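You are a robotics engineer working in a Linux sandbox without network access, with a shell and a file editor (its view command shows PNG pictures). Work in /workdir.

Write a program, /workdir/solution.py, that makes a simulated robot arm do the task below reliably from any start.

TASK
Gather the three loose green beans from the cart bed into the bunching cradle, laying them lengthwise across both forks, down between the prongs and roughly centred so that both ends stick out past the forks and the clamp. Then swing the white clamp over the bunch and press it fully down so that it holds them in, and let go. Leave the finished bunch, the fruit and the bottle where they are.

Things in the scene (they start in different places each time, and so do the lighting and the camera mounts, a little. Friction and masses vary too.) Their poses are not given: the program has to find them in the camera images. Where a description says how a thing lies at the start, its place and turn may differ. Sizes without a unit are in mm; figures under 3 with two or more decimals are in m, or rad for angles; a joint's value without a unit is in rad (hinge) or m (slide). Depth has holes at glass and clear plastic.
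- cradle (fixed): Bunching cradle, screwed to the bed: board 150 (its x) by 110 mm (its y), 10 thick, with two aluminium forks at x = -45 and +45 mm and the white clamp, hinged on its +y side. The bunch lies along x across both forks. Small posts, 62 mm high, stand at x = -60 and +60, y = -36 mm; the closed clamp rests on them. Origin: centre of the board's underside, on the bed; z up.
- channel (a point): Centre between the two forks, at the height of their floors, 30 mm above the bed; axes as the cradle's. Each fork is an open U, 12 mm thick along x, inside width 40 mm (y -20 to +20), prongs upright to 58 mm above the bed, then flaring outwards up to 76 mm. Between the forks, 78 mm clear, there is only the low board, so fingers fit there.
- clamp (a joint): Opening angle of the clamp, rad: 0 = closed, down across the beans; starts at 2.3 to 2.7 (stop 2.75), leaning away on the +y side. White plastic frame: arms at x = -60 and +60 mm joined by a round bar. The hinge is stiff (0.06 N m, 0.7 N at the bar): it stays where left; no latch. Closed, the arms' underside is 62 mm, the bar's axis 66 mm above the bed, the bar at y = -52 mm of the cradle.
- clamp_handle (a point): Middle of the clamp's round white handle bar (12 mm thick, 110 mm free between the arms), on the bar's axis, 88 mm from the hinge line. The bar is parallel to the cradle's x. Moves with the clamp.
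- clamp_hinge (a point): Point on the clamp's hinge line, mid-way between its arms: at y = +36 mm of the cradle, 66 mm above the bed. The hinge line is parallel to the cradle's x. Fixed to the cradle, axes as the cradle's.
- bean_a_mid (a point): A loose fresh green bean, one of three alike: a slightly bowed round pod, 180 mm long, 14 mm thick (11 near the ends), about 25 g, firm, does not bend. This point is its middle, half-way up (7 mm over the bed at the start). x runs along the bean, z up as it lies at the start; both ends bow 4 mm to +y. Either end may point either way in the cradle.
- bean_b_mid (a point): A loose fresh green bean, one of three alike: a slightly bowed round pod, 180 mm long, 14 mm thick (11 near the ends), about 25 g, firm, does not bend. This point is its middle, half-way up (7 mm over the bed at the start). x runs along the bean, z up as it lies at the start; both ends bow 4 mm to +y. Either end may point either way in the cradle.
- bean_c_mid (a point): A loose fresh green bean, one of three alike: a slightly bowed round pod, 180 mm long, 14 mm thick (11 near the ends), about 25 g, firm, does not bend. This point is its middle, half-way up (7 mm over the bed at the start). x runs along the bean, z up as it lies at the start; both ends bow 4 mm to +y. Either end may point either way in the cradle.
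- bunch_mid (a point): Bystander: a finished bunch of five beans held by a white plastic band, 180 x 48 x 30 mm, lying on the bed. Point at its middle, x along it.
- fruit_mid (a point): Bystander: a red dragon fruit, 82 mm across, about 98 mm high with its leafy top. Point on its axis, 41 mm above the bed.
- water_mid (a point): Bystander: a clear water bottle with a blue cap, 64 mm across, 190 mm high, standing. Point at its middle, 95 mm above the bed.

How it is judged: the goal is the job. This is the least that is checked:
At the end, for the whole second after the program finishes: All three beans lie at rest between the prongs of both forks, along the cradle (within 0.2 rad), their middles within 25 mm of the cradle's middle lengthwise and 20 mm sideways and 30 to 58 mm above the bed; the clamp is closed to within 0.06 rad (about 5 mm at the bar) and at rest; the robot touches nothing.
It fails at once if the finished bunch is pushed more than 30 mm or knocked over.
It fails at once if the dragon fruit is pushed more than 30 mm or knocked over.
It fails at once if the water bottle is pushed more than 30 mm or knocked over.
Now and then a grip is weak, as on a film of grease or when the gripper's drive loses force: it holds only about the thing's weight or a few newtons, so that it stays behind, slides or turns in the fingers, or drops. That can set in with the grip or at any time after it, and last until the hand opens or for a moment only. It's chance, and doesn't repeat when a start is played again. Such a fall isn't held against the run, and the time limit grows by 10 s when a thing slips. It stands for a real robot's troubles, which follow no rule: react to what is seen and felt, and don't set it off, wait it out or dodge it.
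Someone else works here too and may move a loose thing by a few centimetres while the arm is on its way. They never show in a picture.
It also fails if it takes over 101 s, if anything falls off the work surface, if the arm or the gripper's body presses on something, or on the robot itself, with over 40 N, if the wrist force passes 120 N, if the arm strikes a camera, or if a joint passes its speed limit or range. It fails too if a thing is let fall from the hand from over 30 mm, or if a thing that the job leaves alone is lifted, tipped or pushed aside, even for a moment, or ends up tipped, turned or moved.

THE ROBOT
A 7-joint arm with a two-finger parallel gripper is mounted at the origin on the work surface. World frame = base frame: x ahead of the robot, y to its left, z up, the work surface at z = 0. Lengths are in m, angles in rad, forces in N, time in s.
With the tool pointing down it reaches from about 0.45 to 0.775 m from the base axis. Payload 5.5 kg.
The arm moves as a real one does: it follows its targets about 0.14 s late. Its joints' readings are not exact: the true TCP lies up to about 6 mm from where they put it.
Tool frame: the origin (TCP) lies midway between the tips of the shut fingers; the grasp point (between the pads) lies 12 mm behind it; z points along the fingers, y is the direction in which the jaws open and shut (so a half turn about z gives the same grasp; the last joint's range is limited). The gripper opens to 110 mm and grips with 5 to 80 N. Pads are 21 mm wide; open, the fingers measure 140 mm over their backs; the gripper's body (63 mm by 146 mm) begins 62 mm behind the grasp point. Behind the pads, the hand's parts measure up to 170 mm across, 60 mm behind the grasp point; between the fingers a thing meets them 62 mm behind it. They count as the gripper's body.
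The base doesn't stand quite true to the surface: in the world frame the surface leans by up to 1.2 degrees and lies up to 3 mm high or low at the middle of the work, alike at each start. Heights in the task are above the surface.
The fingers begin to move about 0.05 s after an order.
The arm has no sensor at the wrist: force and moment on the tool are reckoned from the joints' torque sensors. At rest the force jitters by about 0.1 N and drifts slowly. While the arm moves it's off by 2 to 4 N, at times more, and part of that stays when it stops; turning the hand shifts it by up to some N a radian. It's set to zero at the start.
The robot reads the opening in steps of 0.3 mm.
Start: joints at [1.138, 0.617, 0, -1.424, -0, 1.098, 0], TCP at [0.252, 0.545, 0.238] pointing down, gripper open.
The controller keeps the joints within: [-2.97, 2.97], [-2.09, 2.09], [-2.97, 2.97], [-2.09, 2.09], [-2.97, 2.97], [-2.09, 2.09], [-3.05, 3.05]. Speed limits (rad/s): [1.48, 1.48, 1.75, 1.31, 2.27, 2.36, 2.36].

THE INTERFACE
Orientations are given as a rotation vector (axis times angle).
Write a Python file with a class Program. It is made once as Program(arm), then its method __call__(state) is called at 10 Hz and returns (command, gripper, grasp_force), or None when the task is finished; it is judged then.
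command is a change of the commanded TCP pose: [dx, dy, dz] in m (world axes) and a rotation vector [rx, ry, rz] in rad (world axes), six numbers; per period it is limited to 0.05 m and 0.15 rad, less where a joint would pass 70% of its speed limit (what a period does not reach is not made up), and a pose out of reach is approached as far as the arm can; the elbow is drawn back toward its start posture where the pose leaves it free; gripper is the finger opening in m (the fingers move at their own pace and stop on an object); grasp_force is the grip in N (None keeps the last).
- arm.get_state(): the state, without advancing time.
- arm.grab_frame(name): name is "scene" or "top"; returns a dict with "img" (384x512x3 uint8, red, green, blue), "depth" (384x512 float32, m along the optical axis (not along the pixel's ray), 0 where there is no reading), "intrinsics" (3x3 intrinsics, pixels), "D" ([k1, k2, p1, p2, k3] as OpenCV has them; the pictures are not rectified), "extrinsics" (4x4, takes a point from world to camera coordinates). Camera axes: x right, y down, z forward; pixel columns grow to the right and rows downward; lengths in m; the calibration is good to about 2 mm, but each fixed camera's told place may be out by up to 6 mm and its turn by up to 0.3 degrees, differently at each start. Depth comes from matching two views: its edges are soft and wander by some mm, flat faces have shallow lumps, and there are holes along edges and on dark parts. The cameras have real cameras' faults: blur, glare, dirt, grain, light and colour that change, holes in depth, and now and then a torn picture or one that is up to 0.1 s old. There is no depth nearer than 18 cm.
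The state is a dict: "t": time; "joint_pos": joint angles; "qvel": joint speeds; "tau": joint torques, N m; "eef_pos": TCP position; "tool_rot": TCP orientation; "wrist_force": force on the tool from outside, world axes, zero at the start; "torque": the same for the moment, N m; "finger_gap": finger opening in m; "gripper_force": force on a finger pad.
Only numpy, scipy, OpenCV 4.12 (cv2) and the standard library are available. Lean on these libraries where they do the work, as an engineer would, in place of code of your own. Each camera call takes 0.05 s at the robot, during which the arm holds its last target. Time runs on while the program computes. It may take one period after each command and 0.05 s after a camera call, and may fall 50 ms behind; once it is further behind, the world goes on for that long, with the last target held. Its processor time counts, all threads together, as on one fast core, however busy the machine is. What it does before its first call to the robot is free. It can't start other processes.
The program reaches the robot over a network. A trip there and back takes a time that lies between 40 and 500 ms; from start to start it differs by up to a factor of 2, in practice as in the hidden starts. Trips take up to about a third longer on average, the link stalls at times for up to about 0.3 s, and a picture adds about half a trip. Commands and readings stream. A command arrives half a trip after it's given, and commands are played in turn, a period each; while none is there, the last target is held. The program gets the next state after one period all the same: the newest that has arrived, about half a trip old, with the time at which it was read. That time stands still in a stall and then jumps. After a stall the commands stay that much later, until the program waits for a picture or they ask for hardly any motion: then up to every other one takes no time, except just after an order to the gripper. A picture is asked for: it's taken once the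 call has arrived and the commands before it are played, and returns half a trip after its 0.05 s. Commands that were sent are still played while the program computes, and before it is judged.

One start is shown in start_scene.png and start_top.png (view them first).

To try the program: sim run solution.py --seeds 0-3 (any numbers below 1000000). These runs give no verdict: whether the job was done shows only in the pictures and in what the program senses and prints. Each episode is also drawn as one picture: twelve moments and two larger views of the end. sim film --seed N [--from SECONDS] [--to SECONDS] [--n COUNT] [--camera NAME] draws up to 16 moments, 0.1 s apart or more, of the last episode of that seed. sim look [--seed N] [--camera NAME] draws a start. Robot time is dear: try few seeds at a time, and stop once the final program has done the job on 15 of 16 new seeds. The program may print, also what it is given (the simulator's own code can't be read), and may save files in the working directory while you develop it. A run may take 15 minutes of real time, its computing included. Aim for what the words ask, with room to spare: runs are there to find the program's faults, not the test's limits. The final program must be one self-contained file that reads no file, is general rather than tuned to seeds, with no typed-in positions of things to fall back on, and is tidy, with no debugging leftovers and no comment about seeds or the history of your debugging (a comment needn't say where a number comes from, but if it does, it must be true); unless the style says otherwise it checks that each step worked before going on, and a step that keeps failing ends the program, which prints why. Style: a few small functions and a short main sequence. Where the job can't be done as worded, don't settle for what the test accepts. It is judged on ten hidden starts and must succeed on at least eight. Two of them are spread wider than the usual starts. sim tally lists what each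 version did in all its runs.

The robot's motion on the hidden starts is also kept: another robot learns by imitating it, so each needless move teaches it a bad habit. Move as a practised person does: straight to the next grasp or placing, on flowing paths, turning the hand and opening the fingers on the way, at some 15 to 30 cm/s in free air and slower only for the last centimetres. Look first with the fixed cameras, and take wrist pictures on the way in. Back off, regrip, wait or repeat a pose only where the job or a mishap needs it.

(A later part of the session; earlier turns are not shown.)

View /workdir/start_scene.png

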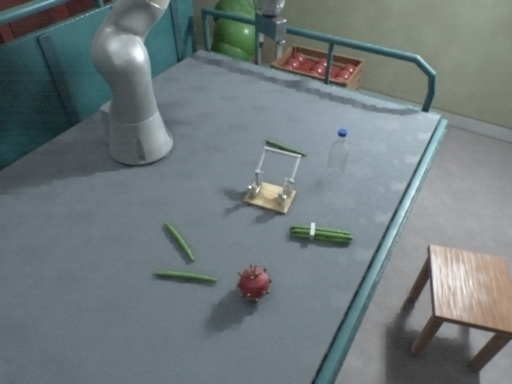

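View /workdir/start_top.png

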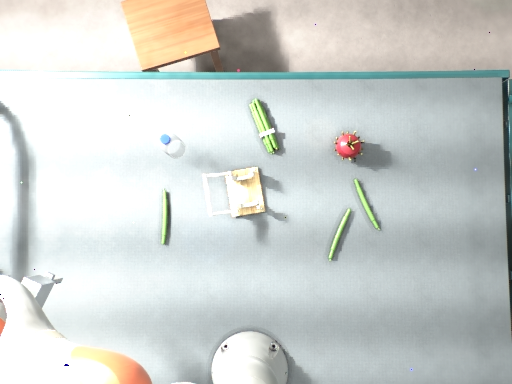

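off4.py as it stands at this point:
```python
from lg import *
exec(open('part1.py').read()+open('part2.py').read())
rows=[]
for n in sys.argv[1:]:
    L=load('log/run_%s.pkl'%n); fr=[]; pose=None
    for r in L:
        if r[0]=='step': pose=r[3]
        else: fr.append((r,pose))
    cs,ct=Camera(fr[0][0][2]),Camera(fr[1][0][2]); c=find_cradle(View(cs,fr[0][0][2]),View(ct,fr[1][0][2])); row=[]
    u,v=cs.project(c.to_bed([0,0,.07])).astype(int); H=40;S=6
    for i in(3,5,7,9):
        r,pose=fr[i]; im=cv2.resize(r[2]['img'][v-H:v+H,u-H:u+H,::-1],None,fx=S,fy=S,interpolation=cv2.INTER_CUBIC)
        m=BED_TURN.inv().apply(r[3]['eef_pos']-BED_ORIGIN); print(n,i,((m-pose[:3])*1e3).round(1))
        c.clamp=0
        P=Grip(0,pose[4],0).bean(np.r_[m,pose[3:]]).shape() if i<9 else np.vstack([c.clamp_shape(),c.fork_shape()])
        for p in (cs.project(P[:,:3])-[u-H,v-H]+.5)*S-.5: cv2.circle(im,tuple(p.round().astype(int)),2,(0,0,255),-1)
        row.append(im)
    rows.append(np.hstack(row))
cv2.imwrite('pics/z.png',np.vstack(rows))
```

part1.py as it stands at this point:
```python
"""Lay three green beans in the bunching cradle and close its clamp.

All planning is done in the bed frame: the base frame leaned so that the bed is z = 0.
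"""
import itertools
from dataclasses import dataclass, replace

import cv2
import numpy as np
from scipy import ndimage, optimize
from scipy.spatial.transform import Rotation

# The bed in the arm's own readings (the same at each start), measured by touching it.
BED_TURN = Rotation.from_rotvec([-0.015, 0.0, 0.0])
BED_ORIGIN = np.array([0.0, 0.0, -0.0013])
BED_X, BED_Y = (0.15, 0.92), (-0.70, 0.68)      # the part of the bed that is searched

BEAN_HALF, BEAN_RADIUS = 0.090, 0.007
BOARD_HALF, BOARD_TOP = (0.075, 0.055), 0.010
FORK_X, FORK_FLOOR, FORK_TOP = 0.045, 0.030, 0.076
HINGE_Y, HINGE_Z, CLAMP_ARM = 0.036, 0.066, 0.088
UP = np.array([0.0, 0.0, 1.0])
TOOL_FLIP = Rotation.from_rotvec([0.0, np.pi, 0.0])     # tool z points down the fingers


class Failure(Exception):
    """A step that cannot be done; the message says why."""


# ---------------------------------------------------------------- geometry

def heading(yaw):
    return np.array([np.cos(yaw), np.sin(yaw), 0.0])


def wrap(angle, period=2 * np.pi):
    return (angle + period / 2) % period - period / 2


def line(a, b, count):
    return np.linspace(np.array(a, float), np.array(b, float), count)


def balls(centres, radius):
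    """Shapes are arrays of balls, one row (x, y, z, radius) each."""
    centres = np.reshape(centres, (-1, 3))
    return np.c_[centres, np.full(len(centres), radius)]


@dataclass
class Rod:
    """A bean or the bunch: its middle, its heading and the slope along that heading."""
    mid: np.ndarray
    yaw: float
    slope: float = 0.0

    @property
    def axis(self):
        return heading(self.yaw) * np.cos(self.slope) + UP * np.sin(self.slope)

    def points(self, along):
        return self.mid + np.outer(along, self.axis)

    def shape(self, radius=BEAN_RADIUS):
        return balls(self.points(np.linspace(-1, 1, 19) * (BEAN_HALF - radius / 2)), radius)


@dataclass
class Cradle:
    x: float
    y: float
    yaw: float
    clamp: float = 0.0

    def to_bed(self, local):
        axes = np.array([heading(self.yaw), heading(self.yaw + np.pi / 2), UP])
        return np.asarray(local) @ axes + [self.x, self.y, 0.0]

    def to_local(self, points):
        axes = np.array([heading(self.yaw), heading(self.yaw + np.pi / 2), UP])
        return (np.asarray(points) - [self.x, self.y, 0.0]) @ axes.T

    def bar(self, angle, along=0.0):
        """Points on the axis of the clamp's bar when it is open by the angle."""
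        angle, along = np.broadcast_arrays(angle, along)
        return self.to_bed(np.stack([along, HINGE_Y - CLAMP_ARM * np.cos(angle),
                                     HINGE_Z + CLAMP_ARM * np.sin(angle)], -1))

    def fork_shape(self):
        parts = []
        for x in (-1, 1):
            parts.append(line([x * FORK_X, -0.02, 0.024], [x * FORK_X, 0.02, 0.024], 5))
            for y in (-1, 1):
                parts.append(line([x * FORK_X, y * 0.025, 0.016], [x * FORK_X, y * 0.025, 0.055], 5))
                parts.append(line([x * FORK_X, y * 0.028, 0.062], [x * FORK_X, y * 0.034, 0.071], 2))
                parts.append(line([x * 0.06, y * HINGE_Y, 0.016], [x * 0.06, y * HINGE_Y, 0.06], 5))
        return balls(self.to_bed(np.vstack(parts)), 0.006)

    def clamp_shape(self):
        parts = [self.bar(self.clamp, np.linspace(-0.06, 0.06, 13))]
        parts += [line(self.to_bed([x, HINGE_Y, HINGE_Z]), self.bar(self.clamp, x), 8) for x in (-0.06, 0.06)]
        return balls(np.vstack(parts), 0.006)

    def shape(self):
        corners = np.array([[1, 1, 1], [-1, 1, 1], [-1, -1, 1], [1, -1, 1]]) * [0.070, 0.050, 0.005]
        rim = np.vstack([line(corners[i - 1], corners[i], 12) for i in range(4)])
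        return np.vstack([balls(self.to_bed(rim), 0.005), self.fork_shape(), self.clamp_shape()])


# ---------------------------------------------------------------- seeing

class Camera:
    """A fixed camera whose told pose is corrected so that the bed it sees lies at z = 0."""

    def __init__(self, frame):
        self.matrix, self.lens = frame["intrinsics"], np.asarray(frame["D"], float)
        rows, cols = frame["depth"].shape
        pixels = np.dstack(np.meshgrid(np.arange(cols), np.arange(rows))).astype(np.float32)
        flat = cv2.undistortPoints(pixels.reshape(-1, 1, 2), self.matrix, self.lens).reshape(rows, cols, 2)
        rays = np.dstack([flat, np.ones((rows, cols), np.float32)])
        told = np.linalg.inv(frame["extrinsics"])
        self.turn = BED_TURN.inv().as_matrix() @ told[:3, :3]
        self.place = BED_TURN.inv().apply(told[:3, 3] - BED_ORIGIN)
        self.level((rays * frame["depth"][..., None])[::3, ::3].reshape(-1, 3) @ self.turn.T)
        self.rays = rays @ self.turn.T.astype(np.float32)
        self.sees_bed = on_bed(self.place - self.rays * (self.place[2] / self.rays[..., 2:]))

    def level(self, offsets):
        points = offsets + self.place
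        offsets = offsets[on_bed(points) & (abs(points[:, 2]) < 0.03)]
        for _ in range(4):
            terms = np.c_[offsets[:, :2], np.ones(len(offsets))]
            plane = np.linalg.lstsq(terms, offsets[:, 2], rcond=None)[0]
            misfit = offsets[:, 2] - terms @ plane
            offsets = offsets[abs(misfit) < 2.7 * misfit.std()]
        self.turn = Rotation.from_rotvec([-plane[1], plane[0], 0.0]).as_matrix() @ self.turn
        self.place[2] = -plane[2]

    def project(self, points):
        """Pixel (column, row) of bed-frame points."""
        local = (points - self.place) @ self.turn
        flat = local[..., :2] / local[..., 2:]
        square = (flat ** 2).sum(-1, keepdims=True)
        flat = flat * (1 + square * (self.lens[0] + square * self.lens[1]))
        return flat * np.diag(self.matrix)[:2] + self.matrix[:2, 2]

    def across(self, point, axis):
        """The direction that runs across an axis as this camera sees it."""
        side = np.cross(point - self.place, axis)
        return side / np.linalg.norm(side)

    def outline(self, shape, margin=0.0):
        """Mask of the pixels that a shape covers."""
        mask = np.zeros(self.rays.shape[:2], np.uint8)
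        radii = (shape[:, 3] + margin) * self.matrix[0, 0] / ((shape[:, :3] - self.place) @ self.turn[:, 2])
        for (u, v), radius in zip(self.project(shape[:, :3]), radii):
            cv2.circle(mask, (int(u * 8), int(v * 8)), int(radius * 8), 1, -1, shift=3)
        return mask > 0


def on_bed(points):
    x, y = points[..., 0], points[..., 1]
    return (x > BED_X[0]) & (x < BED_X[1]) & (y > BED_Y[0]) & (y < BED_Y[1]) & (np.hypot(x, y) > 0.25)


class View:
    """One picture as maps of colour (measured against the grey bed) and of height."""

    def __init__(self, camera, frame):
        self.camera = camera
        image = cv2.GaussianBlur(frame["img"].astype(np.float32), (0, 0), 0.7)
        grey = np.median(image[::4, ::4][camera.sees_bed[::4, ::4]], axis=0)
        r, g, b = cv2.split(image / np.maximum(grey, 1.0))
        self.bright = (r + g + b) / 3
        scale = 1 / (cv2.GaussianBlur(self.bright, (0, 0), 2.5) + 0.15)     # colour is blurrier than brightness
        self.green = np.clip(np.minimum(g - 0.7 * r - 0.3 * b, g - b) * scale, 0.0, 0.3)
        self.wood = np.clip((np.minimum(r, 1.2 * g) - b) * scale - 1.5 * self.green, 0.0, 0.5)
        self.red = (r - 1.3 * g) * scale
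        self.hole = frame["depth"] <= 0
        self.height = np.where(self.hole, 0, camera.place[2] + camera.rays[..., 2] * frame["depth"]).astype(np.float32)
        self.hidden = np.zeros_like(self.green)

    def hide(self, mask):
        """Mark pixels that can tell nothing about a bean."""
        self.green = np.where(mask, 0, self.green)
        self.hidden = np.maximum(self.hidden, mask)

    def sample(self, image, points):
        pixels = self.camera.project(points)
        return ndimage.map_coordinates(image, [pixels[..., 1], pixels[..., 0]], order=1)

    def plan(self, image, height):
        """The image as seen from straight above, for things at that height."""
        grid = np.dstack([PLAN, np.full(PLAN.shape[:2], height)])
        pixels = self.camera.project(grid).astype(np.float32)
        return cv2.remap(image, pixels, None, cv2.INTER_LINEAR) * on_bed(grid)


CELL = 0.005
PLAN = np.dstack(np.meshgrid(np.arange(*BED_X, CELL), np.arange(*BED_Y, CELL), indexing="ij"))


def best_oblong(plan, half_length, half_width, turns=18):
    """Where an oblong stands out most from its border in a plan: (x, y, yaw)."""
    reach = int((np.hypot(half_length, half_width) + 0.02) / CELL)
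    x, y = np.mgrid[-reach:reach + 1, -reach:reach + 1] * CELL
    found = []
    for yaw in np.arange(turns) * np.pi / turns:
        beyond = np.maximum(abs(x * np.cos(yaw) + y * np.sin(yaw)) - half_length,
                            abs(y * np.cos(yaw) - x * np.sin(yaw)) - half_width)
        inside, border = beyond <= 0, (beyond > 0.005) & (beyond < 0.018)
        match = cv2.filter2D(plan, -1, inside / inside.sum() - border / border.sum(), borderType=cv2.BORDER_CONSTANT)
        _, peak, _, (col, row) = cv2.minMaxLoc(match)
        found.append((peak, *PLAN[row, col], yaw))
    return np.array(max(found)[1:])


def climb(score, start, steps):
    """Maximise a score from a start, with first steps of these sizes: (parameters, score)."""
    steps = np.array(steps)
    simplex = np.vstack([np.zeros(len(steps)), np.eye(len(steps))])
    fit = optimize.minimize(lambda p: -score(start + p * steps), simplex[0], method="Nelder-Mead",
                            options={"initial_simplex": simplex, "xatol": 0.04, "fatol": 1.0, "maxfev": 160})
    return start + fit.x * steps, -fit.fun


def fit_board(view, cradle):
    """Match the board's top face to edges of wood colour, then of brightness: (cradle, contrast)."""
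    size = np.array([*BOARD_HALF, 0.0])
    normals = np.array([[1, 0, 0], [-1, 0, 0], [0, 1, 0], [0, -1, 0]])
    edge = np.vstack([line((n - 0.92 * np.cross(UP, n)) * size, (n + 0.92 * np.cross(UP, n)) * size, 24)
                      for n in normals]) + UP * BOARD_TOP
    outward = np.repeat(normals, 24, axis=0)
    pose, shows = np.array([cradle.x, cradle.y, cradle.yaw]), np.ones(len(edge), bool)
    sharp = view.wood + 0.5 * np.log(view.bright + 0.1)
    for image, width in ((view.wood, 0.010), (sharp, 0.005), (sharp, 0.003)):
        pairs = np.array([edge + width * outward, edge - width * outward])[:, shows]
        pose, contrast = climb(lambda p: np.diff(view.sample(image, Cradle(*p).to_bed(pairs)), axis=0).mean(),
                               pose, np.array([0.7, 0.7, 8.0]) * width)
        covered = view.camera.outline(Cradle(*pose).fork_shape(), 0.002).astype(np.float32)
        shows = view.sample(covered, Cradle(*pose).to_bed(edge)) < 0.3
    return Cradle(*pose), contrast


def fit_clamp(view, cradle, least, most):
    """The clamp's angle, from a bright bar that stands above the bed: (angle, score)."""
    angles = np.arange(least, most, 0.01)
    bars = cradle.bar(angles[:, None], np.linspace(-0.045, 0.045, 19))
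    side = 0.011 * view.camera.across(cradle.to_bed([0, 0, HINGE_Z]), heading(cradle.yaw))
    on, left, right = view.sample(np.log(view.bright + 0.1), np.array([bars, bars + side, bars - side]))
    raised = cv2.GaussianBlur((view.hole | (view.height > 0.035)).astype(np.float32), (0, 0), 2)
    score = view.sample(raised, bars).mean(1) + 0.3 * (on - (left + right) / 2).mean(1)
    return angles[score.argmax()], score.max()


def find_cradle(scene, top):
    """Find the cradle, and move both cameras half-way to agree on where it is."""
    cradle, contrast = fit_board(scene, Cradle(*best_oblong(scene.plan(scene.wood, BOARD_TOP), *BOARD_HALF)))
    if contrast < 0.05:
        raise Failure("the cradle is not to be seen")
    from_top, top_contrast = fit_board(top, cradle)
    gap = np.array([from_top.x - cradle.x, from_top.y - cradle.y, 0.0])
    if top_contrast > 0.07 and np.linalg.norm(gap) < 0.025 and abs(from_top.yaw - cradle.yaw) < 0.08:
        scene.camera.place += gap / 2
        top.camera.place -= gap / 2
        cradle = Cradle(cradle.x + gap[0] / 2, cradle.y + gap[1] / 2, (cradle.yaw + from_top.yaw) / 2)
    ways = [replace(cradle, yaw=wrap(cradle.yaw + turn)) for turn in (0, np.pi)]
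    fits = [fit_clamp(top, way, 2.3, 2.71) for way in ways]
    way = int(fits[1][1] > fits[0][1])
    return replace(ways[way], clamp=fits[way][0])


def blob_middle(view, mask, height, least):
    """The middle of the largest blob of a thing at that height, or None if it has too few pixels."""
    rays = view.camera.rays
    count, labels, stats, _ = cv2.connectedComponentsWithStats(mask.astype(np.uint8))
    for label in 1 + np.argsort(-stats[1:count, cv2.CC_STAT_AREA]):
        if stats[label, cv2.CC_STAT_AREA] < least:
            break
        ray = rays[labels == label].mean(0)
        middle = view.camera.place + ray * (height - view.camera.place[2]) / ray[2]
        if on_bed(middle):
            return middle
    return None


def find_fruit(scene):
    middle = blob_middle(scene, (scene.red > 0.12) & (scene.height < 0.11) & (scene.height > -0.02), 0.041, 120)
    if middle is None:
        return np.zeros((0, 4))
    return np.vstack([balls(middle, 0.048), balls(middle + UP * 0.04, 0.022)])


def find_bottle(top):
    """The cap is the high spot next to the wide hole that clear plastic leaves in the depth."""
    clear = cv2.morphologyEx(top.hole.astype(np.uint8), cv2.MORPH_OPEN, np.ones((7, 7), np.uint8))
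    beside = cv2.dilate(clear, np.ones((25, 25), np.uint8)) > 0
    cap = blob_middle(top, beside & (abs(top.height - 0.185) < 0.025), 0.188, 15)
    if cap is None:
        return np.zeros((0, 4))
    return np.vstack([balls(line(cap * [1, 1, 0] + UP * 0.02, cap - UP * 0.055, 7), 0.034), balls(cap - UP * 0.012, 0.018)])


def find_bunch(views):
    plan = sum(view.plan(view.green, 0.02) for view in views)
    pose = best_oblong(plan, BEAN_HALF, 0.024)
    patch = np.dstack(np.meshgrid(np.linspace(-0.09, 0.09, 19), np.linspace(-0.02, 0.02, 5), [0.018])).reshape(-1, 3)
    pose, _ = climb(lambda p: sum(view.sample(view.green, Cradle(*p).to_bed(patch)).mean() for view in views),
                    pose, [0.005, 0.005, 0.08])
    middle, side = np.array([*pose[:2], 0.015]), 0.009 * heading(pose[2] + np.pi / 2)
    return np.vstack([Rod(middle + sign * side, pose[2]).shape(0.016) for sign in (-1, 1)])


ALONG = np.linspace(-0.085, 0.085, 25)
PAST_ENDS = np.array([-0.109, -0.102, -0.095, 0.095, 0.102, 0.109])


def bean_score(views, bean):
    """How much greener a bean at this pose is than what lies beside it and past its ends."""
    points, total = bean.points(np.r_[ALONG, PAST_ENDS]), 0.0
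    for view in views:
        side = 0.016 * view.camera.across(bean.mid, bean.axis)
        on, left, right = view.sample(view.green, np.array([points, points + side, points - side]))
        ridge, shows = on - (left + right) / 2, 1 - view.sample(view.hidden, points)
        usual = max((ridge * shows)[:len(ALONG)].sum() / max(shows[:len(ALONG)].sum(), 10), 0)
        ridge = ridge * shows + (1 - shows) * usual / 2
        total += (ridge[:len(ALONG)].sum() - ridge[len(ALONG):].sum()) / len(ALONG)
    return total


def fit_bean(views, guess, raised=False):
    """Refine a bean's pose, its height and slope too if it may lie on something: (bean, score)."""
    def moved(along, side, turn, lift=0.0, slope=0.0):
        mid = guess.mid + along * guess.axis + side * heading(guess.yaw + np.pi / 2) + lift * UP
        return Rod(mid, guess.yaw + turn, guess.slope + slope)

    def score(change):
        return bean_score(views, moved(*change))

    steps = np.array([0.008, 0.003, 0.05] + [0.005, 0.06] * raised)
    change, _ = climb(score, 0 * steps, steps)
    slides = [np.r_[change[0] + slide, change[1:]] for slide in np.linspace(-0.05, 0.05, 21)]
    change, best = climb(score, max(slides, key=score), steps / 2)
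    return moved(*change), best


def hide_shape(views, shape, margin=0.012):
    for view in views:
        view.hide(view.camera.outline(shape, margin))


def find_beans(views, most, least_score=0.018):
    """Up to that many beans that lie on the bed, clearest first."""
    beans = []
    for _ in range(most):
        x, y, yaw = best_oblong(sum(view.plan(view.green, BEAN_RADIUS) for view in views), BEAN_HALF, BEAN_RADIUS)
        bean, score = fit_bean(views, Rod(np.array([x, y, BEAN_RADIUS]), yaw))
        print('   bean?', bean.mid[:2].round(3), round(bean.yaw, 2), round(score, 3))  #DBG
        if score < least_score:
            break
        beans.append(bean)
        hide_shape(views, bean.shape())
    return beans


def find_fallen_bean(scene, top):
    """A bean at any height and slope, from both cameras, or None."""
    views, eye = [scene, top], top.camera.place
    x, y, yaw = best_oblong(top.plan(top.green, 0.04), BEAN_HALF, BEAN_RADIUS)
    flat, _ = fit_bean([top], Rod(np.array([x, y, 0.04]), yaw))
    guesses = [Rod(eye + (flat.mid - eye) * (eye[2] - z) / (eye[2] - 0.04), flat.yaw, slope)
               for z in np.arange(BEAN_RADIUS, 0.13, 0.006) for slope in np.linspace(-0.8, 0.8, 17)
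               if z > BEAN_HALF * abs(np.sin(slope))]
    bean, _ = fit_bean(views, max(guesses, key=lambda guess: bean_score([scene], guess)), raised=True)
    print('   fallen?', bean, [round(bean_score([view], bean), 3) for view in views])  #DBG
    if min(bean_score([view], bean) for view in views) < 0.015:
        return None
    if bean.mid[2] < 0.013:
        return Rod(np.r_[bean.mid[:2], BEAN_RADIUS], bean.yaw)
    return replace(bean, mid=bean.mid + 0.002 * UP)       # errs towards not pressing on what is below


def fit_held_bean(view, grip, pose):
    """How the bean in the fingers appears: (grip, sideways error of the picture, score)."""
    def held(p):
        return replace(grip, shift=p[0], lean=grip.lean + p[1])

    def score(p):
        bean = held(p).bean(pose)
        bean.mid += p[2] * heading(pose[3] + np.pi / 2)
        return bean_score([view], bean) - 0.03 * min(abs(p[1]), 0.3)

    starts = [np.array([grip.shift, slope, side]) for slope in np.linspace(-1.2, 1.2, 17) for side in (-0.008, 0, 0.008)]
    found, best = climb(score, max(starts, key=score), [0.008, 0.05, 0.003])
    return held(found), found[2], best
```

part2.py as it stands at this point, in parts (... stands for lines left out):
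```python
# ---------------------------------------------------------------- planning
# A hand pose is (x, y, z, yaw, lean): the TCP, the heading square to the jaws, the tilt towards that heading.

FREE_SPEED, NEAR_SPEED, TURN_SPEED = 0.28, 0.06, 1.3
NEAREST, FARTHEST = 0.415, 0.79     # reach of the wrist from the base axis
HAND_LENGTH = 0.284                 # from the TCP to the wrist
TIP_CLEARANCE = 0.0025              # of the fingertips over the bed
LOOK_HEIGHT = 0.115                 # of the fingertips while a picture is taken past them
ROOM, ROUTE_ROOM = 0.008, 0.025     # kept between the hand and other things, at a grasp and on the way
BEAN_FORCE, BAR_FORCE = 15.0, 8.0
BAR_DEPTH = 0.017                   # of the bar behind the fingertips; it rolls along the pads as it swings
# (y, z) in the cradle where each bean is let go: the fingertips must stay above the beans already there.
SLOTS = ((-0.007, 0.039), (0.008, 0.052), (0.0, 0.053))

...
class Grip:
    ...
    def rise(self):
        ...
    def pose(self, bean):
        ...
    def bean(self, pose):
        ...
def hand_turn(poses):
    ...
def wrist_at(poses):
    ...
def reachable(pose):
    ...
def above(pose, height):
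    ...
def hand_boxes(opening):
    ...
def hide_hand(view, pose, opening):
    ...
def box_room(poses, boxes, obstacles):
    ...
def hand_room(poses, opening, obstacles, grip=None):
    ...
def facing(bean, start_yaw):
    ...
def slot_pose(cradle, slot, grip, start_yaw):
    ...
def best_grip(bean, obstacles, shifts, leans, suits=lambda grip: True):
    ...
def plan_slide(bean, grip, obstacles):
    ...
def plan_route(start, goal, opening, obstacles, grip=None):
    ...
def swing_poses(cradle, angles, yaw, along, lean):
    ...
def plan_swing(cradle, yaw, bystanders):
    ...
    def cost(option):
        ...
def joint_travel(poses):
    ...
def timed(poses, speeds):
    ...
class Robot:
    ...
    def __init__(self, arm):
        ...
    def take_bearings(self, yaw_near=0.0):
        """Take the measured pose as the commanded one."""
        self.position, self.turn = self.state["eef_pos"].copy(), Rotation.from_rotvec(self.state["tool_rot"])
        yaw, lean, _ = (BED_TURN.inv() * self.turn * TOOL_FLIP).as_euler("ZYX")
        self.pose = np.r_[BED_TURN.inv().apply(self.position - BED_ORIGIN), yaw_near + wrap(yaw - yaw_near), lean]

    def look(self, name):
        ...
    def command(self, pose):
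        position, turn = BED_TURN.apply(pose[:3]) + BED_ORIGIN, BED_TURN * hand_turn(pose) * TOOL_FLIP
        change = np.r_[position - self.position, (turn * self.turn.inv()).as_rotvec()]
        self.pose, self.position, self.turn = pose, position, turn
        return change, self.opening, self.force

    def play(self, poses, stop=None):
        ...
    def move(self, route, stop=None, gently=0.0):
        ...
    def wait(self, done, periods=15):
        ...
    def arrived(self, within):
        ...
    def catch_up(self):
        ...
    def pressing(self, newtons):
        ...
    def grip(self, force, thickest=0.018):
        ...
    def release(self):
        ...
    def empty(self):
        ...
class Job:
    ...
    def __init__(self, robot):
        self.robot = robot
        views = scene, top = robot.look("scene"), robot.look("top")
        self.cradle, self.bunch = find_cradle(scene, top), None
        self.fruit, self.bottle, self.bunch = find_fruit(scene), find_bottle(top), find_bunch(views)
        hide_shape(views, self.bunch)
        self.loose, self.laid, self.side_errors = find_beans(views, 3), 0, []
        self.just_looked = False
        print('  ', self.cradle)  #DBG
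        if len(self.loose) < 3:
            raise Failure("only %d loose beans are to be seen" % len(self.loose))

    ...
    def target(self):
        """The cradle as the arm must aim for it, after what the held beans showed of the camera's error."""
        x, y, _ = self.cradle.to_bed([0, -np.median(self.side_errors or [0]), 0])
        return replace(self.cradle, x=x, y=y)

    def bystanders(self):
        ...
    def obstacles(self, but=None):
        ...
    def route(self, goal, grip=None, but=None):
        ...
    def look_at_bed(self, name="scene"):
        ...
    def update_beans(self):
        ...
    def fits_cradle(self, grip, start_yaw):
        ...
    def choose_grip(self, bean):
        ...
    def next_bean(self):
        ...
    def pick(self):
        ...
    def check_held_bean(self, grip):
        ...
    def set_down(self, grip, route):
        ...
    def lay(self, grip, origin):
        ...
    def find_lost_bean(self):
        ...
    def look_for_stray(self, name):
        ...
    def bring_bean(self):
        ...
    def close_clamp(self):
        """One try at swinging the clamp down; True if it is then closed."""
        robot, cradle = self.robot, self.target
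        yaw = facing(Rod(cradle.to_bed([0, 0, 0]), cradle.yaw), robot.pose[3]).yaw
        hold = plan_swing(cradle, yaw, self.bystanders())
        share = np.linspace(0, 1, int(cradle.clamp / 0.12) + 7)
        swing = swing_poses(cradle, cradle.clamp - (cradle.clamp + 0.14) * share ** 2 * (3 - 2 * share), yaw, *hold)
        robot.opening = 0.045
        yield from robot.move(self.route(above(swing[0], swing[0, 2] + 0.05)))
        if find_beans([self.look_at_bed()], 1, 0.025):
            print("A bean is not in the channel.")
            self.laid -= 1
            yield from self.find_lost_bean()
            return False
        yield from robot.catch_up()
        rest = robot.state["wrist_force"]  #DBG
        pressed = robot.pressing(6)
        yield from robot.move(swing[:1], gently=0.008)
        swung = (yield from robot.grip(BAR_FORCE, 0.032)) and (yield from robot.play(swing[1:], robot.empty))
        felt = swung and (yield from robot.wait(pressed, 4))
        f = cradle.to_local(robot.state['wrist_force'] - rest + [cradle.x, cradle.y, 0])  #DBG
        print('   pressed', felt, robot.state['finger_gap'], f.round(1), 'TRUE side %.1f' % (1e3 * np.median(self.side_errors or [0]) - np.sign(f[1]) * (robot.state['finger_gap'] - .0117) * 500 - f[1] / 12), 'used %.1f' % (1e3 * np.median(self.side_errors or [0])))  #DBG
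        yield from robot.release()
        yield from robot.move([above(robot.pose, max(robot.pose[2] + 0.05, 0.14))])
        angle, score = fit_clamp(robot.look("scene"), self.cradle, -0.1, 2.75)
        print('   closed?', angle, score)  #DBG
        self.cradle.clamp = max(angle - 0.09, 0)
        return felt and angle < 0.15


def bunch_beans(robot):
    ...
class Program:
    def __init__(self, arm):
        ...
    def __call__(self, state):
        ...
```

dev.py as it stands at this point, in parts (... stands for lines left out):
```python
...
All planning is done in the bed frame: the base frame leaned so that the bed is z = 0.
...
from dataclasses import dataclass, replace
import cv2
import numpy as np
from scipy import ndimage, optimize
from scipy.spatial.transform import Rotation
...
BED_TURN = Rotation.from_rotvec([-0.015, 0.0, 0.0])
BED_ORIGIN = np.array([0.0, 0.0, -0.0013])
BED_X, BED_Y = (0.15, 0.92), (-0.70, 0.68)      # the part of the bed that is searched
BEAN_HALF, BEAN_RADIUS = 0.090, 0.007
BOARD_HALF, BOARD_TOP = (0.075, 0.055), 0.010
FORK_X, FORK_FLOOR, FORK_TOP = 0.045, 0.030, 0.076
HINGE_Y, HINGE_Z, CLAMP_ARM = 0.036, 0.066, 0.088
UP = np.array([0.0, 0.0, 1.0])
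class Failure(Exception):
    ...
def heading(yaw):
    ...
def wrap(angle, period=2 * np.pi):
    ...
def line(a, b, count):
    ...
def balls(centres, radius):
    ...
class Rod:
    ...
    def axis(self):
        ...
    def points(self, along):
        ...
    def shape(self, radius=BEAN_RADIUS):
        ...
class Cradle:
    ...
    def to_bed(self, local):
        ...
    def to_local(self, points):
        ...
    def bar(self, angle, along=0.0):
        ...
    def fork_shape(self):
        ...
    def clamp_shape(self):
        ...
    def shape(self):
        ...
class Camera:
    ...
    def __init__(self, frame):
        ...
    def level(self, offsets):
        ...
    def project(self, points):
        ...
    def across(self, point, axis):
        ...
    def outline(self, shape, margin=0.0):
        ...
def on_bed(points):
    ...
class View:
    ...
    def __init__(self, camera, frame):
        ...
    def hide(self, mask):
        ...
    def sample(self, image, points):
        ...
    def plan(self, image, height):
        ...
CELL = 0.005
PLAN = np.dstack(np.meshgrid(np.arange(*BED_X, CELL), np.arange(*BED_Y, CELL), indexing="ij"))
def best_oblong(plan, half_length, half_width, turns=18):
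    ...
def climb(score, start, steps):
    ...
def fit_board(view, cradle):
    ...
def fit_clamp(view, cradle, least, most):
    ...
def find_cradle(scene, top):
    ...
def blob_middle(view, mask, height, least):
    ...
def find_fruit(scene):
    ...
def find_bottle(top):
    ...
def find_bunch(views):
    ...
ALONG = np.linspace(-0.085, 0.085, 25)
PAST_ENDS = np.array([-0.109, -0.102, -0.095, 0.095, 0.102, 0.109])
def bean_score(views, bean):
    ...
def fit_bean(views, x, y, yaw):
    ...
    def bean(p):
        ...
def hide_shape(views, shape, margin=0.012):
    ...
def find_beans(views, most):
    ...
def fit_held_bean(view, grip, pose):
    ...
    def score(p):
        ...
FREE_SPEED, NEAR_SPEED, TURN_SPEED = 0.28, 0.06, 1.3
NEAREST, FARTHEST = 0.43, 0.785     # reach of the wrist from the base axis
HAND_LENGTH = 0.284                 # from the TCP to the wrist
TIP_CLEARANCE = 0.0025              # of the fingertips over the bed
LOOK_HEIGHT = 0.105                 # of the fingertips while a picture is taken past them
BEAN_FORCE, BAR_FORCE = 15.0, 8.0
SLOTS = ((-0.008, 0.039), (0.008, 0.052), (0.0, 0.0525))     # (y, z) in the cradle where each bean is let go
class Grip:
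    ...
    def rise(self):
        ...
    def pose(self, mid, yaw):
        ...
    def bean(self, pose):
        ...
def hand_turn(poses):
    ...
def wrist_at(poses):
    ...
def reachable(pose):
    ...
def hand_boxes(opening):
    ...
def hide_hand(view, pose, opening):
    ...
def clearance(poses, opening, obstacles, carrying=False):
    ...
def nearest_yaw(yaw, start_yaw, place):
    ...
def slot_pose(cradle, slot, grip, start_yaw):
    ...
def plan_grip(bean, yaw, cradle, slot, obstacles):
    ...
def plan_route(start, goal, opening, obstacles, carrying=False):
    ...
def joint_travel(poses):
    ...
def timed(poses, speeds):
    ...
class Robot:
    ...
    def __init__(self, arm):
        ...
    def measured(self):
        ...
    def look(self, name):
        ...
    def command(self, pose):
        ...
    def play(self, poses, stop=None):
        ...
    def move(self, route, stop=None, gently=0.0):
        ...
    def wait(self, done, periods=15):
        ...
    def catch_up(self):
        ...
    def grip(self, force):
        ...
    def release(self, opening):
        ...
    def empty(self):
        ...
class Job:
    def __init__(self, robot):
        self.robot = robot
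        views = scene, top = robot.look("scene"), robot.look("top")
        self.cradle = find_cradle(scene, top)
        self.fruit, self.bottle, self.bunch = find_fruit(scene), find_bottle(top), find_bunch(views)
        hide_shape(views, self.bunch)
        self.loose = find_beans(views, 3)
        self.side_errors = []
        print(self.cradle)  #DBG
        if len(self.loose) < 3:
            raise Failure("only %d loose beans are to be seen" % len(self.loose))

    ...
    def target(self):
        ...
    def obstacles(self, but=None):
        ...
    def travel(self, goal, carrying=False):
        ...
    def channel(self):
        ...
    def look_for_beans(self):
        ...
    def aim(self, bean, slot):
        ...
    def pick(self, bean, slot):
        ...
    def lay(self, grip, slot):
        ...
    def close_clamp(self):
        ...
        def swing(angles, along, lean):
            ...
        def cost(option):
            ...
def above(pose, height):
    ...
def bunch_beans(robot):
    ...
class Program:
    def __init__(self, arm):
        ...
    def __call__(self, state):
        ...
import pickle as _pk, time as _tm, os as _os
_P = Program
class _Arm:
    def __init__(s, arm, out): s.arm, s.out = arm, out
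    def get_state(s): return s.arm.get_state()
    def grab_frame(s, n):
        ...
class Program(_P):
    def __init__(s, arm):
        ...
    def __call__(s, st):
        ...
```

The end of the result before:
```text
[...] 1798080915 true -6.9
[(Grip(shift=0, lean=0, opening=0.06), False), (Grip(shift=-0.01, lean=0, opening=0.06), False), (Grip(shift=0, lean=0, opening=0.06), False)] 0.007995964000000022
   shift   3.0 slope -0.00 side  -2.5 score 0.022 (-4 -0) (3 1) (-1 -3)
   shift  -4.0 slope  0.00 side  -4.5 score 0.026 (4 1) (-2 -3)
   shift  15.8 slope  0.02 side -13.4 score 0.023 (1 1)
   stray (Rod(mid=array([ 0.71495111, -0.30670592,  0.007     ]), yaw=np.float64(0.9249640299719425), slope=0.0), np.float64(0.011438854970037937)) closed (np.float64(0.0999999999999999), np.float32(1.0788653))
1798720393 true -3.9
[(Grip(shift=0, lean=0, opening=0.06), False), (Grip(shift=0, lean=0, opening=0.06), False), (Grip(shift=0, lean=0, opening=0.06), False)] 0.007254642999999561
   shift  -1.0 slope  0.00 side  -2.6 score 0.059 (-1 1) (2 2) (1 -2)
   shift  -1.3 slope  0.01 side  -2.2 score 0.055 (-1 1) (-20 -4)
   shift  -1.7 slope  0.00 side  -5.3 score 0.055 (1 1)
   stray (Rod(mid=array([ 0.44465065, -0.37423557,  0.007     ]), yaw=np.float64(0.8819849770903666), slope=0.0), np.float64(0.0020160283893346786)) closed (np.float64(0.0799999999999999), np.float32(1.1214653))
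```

```bash
cd /workdir; python3 off4.py 1777672568 1791989336 1798080915 >/dev/null
```

View /workdir/pics/z.png

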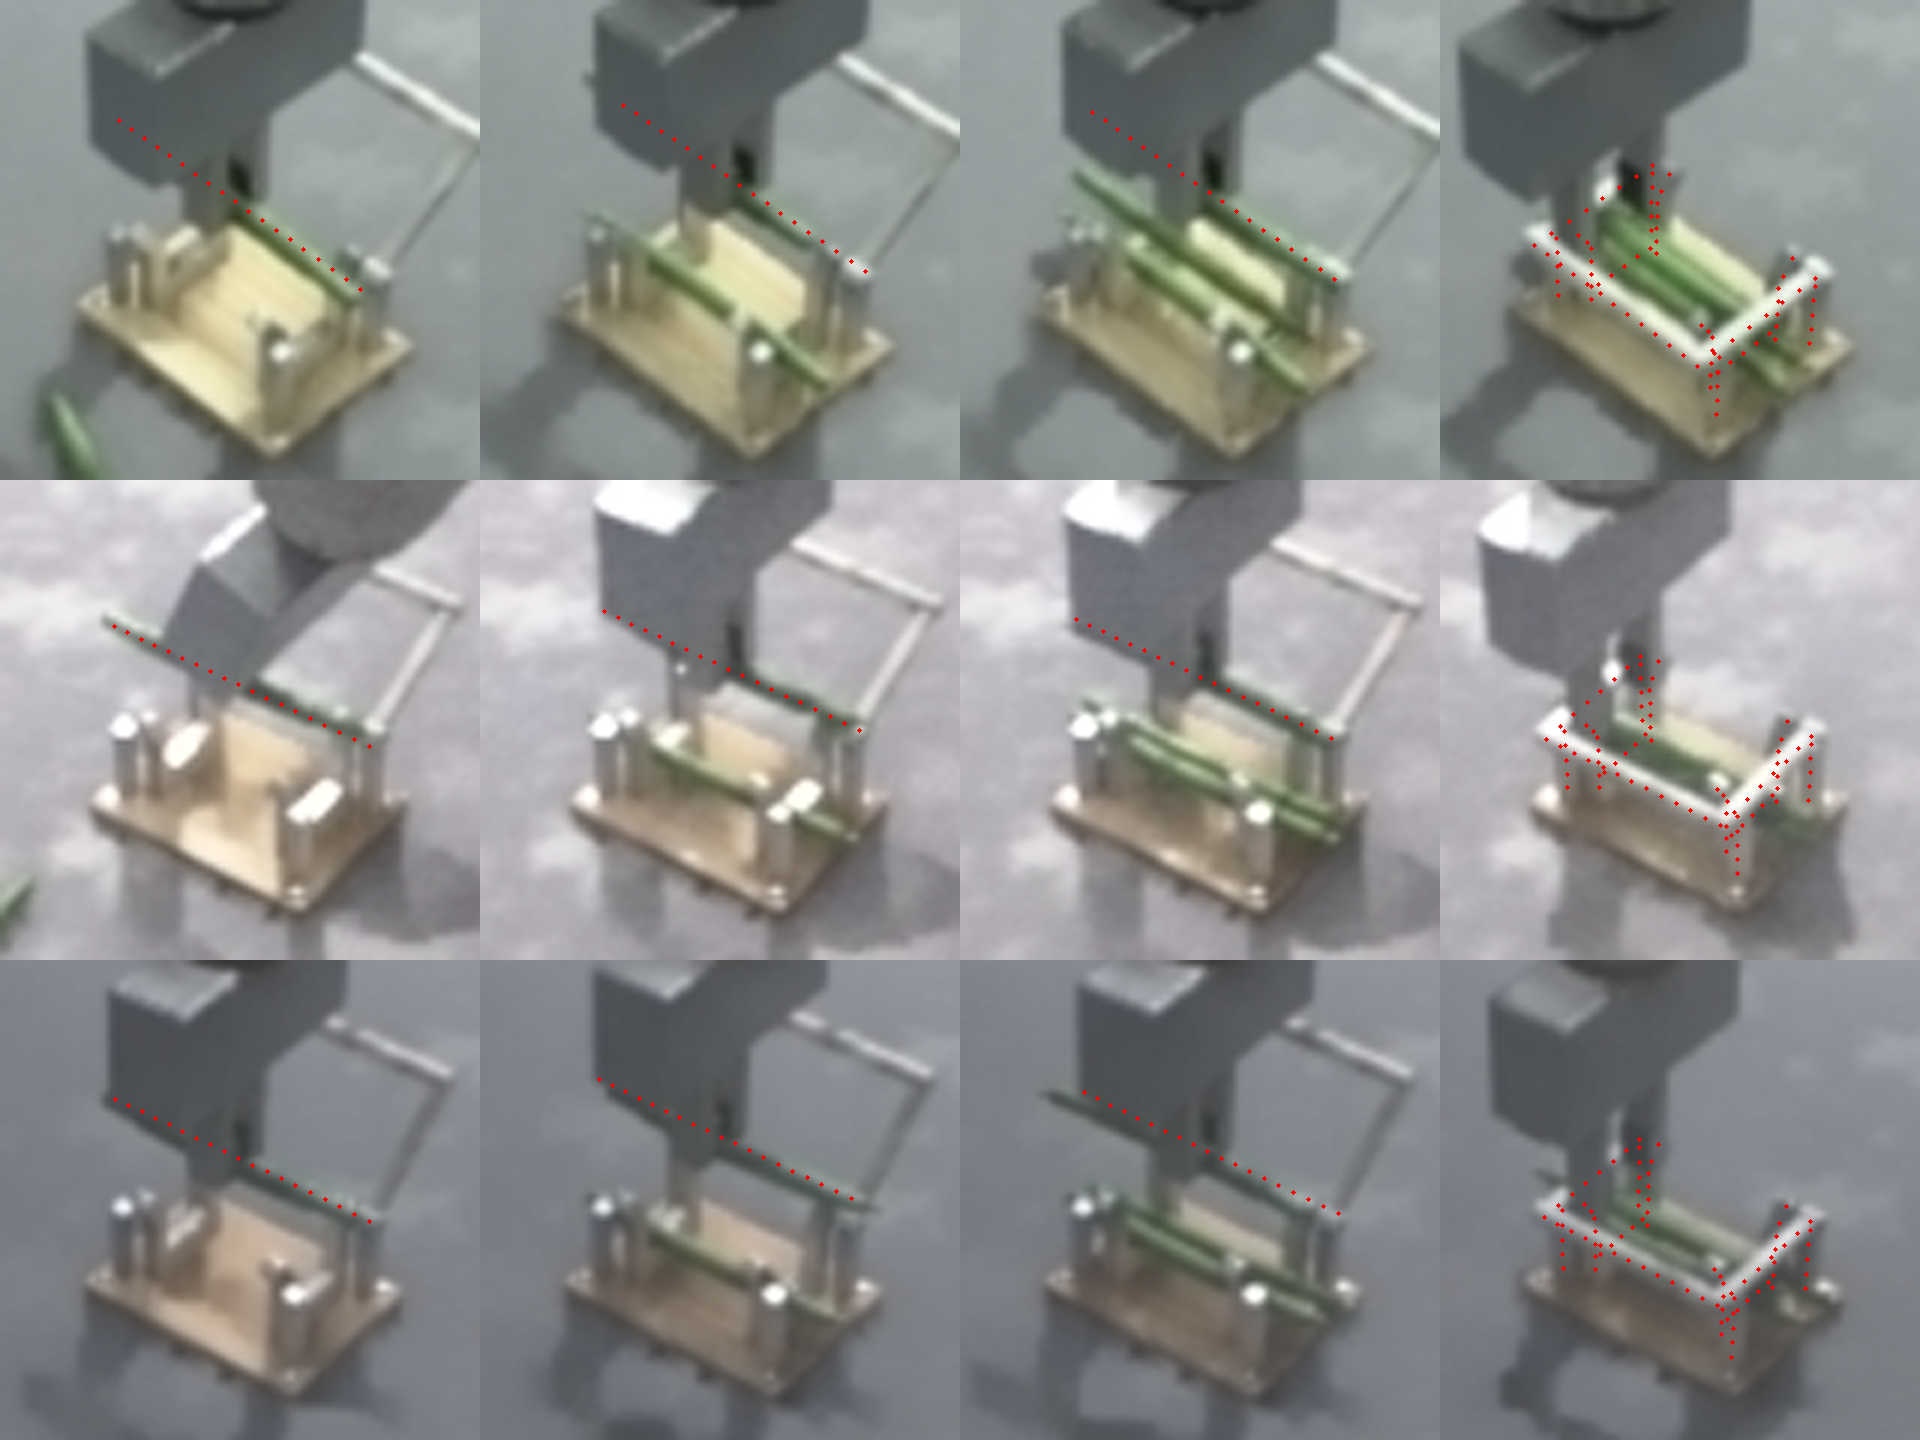

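```bash
cd /workdir; python3 - <<'E'
def R(a,b):
    global s
    assert a in s,a
    s=s.replace(a,b)
s=open('part1.py').read()
R('''def fit_bean(views, guess''','''def climb_along(score, start, steps):
    """Like climb, with a scan of the first parameter, since a bean's place along itself shows only weakly."""
    found, _ = climb(score, start, steps)
    slides = [np.r_[found[0] + slide, found[1:]] for slide in np.linspace(-0.05, 0.05, 21)]
    return climb(score, max(slides, key=score), np.array(steps) / 2)


def fit_bean(views, guess''')
R('''    def score(change):
        return bean_score(views, moved(*change))

''','')
R('''    change, _ = climb(score, 0 * steps, steps)
    slides = [np.r_[change[0] + slide, change[1:]] for slide in np.linspace(-0.05, 0.05, 21)]
    change, best = climb(score, max(slides, key=score), steps / 2)
''','''    change, best = climb_along(lambda p: bean_score(views, moved(*p)), 0 * steps, steps)
''')
R("found, best = climb(score, max(starts","found, best = climb_along(score, max(starts")
R("BED_X, BED_Y =","READING_ERROR = np.array([0.0, 0.003, 0.0])     # where the arm reads its TCP, less where the cameras see it\nBED_X, BED_Y =")
open('part1.py','w').write(s)
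s=open('part2.py').read()
R("self.position - BED_ORIGIN)","self.position - BED_ORIGIN - READING_ERROR)")
R("        position, turn = BED_TURN.apply(pose[:3]) + BED_ORIGIN, BED_TURN * hand_turn(pose) * TOOL_FLIP\n","        position = BED_TURN.apply(pose[:3]) + BED_ORIGIN + READING_ERROR\n        turn = BED_TURN * hand_turn(pose) * TOOL_FLIP\n")
R("self.cradle.to_bed([0, -np.median(self.side_errors or [0]), 0])","self.cradle.to_bed([0, AIM_OFFSET - np.mean(self.side_errors), 0])")
R("find_beans(views, 3), 0, []","find_beans(views, 3), 0, [0.0]")
R("1e3 * np.median(self.side_errors or [0])","1e3 * (np.mean(self.side_errors) - AIM_OFFSET)")
R("LOOK_HEIGHT = 0.115 ","AIM_OFFSET = 0.0018                 # the cradle is felt this much further along its y than it is seen\nLOOK_HEIGHT = 0.125 ")
R("        self.cradle, self.bunch = find_cradle(scene, top), None\n","        self.cradle = find_cradle(scene, top)\n")
open('part2.py','w').write(s)
E
OMP_NUM_THREADS=1 python3 off6.py | grep shift
cat > show.sh <<'E'
grep -v -e 'bean?' -e ' look ' -e drawn $1 | grep -v -E 'offset along [0-8] aside [0-4] turn -?0.0[0-4]' | sed 's/np.float64//g; s/peaks (.*limit)://; s/\(\.[0-9]\{4\}\)[0-9]*/\1/g' | grep -v 'Grip(shift=0, lean=0, opening=0.06).*None' | grep -v printed | uniq
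E
cat part1.py part2.py logtail.py > dev.py; sim run dev.py --seeds 5-12 > out.txt; sh show.sh out.txt
```

```text
[(Grip(shift=0, lean=0, opening=0.06), False), (Grip(shift=0, lean=0, opening=0.06), False), (Grip(shift=0, lean=0, opening=0.06), False)] 0.00798944299999993
   shift  -0.9 slope  0.00 side  -4.2 score 0.055 (0 -0) (-2 1) (-0 2)
   shift  12.1 slope  0.00 side  -5.8 score 0.033 (-19 2) (-4 2)
   shift  -1.8 slope -0.00 side  -4.2 score 0.050 (-17 2)
[(Grip(shift=0, lean=0, opening=0.06), False), (Grip(shift=0, lean=0, opening=0.06), False), (Grip(shift=0, lean=0, opening=0.06), False)] 0.007765142999999863
   shift   5.1 slope  0.00 side  -2.1 score 0.046 (0 -2) (1 -0) (-3 1)
   shift   7.4 slope -0.00 side  -8.0 score 0.045 (25 -4) (-8 -0)
   shift   0.6 slope  0.00 side  -8.3 score 0.039 (28 -5)
[(Grip(shift=0, lean=0, opening=0.06), False), (Grip(shift=0, lean=0, opening=0.06), False), (Grip(shift=0, lean=0, opening=0.06), False)] 0.007596721999999723
   shift  -0.4 slope  0.00 side  -0.3 score 0.058 (-0 0) (-1 -0) (-4 4)
   shift  -2.2 slope -0.00 side  -1.6 score 0.058 (0 -0) (-5 2)
   shift   7.5 slope  0.00 side  -1.4 score 0.048 (-0 -1)
[(Grip(shift=0, lean=0, opening=0.06), False), (Grip(shift=0.025, lean=0.6, opening=0.06), array([0.556, 0.308, 0.008, 2.268, 0.6  ])), (Grip(shift=0, lean=0, opening=0.06), False)] 0.015912215999999813
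   shift   7.6 slope -0.00 side   5.2 score 0.028 (-2 0) (-0 -0) (3 -2)
   shift  -0.7 slope -0.00 side   3.4 score 0.027 (1 1) (-2 0)
   shift  -1.3 slope -0.00 side  -0.7 score 0.026 (1 0)
[(Grip(shift=0, lean=0, opening=0.06), False), (Grip(shift=-0.01, lean=0, opening=0.06), False), (Grip(shift=0, lean=0, opening=0.06), False)] 0.00782617299999977
   shift   4.0 slope  0.00 side  -3.4 score 0.023 (-4 -0) (3 1) (-1 -3)
   shift  -3.7 slope -0.00 side  -4.3 score 0.026 (4 1) (-2 -3)
   shift  12.4 slope  0.03 side -13.3 score 0.023 (1 1)
[(Grip(shift=0, lean=0, opening=0.06), False), (Grip(shift=0, lean=0, opening=0.06), False), (Grip(shift=0, lean=0, opening=0.06), False)] 0.007441692999999638
   shift  -1.1 slope  0.00 side  -2.6 score 0.059 (-1 1) (2 2) (1 -2)
   shift  -1.2 slope  0.01 side  -2.1 score 0.055 (-1 1) (-20 -4)
   shift  -1.7 slope  0.00 side  -5.1 score 0.055 (1 1)
seed 5: ran (30.02 s, 0.9 s of it while the program computed)
   {'wrist_N': 14.44, 'joint_speed': 0.48}
    /workdir/log/run_2131711770.pkl
       Cradle(x=(0.6532), y=(-0.0442), yaw=(-0.1492), clamp=(2.3599))
       offset along 3 aside 5 turn 0.01
       held shift -0.1 slope -0.001 side 0.3 score 0.064 0.0135
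       held shift 1.0 slope 0.000 side -2.9 score 0.063 0.0135
       offset along 11 aside 0 turn -0.01
       held shift -2.4 slope -0.001 side -5.7 score 0.059 0.0135
       swing (0, 0) -0.02
       pressed True 0.0114 [ 0.2 -4.3 13.5] TRUE side -3.6 used -3.9
       closed? 0.0799 1.1585
    Done: three beans lie in the cradle and the clamp is closed.
seed 6: ran (38.03 s, 1.0 s of it while the program computed)
   {'wrist_N': 24.48, 'joint_speed': 0.68}
    /workdir/log/run_2131635052.pkl
       Cradle(x=(0.4877), y=(0.0434), yaw=(-0.0865), clamp=(2.7099))
       held shift 7.2 slope 0.000 side 6.1 score 0.024 0.0135
       held shift 6.9 slope 0.000 side 5.0 score 0.022 0.0135
       Grip(shift=-0.025, lean=-0.6, opening=0.06) [ 0.631  0.28   0.008 -0.874 -0.6  ] [ 0.556  0.308  0.008 -0.874 -0.6  ]
       RESYNC [-0.0006  0.0003  -0.0029]
       held shift 11.6 slope -0.000 side 4.8 score 0.021 0.0135
       swing (0, 0) -0.02
       pressed True 0.0117 [ 0.3  8.6 17.3] TRUE side 1.4 used 2.2
       closed? 0.0999 1.0649
    Done: three beans lie in the cradle and the clamp is closed.
seed 7: ran (31.41 s, 0.88 s of it while the program computed)
   {'wrist_N': 14.02, 'joint_speed': 0.39}
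    /workdir/log/run_2131709986.pkl
       Cradle(x=(0.5624), y=(0.1112), yaw=(-0.1901), clamp=(2.4299))
       held shift -1.3 slope 0.000 side 2.5 score 0.019 0.0135
       Grip(shift=-0.01, lean=0, opening=0.06) [ 0.597 -0.336  0.002 -0.053  0.   ] None
       held shift -8.6 slope -0.000 side -1.8 score 0.024 0.0135
       held shift 1.5 slope 0.069 side -10.1 score 0.024 0.0137
       swing (0, 0) -0.02
       pressed True 0.0117 [-0.8  2.5 13.4] TRUE side -4.4 used -4.2
       closed? 0.0899 1.0643
    Done: three beans lie in the cradle and the clamp is closed.
seed 8: ran (30.62 s, 0.89 s of it while the program computed)
   {'wrist_N': 22.33, 'joint_speed': 0.51}; upsets: ['bean_a was moved 16 mm at 1.6 s']
    /workdir/log/run_2131649907.pkl
       Cradle(x=(0.5615), y=(0.0280), yaw=(0.2026), clamp=(2.7099))
       offset along 12 aside 4 turn -0.01
       held shift -1.0 slope -0.000 side 2.5 score 0.036 0.0135
       held shift -1.4 slope 0.026 side -4.8 score 0.047 0.0135
       held shift 2.2 slope 0.000 side -7.0 score 0.045 0.0130
       swing (0, 0) -0.02
       pressed True 0.0122 [  2.1 -15.1  14.9] TRUE side -2.6 used -4.1
       closed? 0.0999 1.1099
    Done: three beans lie in the cradle and the clamp is closed.
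seed 9: ran (31.73 s, 0.88 s of it while the program computed)
   {'wrist_N': 23.85, 'joint_speed': 0.41}; upsets: ['bean_a was moved 22 mm at 9.5 s']
    /workdir/log/run_2158202649.pkl
       Cradle(x=(0.6512), y=(-0.0745), yaw=(0.1899), clamp=(2.5999))
       held shift 1.2 slope 0.002 side -0.5 score 0.061 0.0135
       offset along 20 aside 5 turn 0.01
       held shift 0.4 slope 0.000 side 1.3 score 0.061 0.0135
       held shift -0.9 slope -0.021 side -8.1 score 0.057 0.0130
       swing (0, 0) -0.02
       pressed True 0.0119 [  3.5 -15.7  10.4] TRUE side -2.2 used -3.6
       closed? 0.0899 1.1065
    Done: three beans lie in the cradle and the clamp is closed.
seed 10: ran (32.13 s, 0.95 s of it while the program computed)
   {'wrist_N': 24.01, 'joint_speed': 0.52}
    /workdir/log/run_2159136539.pkl
       Cradle(x=(0.6629), y=(0.0722), yaw=(-0.2405), clamp=(2.5799))
       offset along 11 aside 0 turn -0.05
       held shift -0.7 slope -0.000 side -7.2 score 0.033 0.0135
       held shift 7.1 slope -0.000 side -9.6 score 0.040 0.0137
       held shift -0.6 slope 0.039 side -9.9 score 0.040 0.0135
       swing (-0.015, -0.4) -0.0076
       pressed True 0.0114 [-1.5 -9.  16.9] TRUE side -7.8 used -8.5
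       closed? 0.0799 1.0931
    Done: three beans lie in the cradle and the clamp is closed.
seed 11: ran (39.48 s, 0.97 s of it while the program computed)
   {'wrist_N': 20.36, 'joint_speed': 0.55}
    /workdir/log/run_2159524741.pkl
       Cradle(x=(0.5015), y=(0.0844), yaw=(-0.3280), clamp=(2.3499))
       held shift 1.4 slope -0.033 side -8.1 score 0.046 0.0135
       held shift -5.8 slope 0.000 side -9.7 score 0.046 0.0122
       Grip(shift=-0.05, lean=-0.3, opening=0.06) [ 0.615  0.327  0.006 -1.866 -0.3  ] [ 0.574  0.371  0.006 -1.866 -0.3  ]
       offset along 11 aside 1 turn 0.04
       held shift 12.3 slope 0.000 side -4.5 score 0.035 0.0135
       swing (0, 0) -0.02
       pressed True 0.0117 [  2.7 -15.7  16.7] TRUE side -6.1 used -7.4
       closed? 0.0999 1.1259
    Done: three beans lie in the cradle and the clamp is closed.
seed 12: ran (30.22 s, 0.95 s of it while the program computed)
   {'wrist_N': 18.22, 'joint_speed': 0.4}
    /workdir/log/run_2163616279.pkl
       Cradle(x=(0.6240), y=(0.0872), yaw=(-0.2282), clamp=(2.4399))
       held shift 1.0 slope 0.022 side -1.0 score 0.038 0.0135
       held shift 0.6 slope 0.000 side -2.1 score 0.040 0.0135
       held shift 5.3 slope 0.000 side -5.8 score 0.037 0.0135
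       swing (0, 0) -0.02
       pressed True 0.0117 [-1.6  5.4 16.6] TRUE side -4.5 used -4.0
       closed? 0.0799 1.0858
    Done: three beans lie in the cradle and the clamp is closed.
8 run
```

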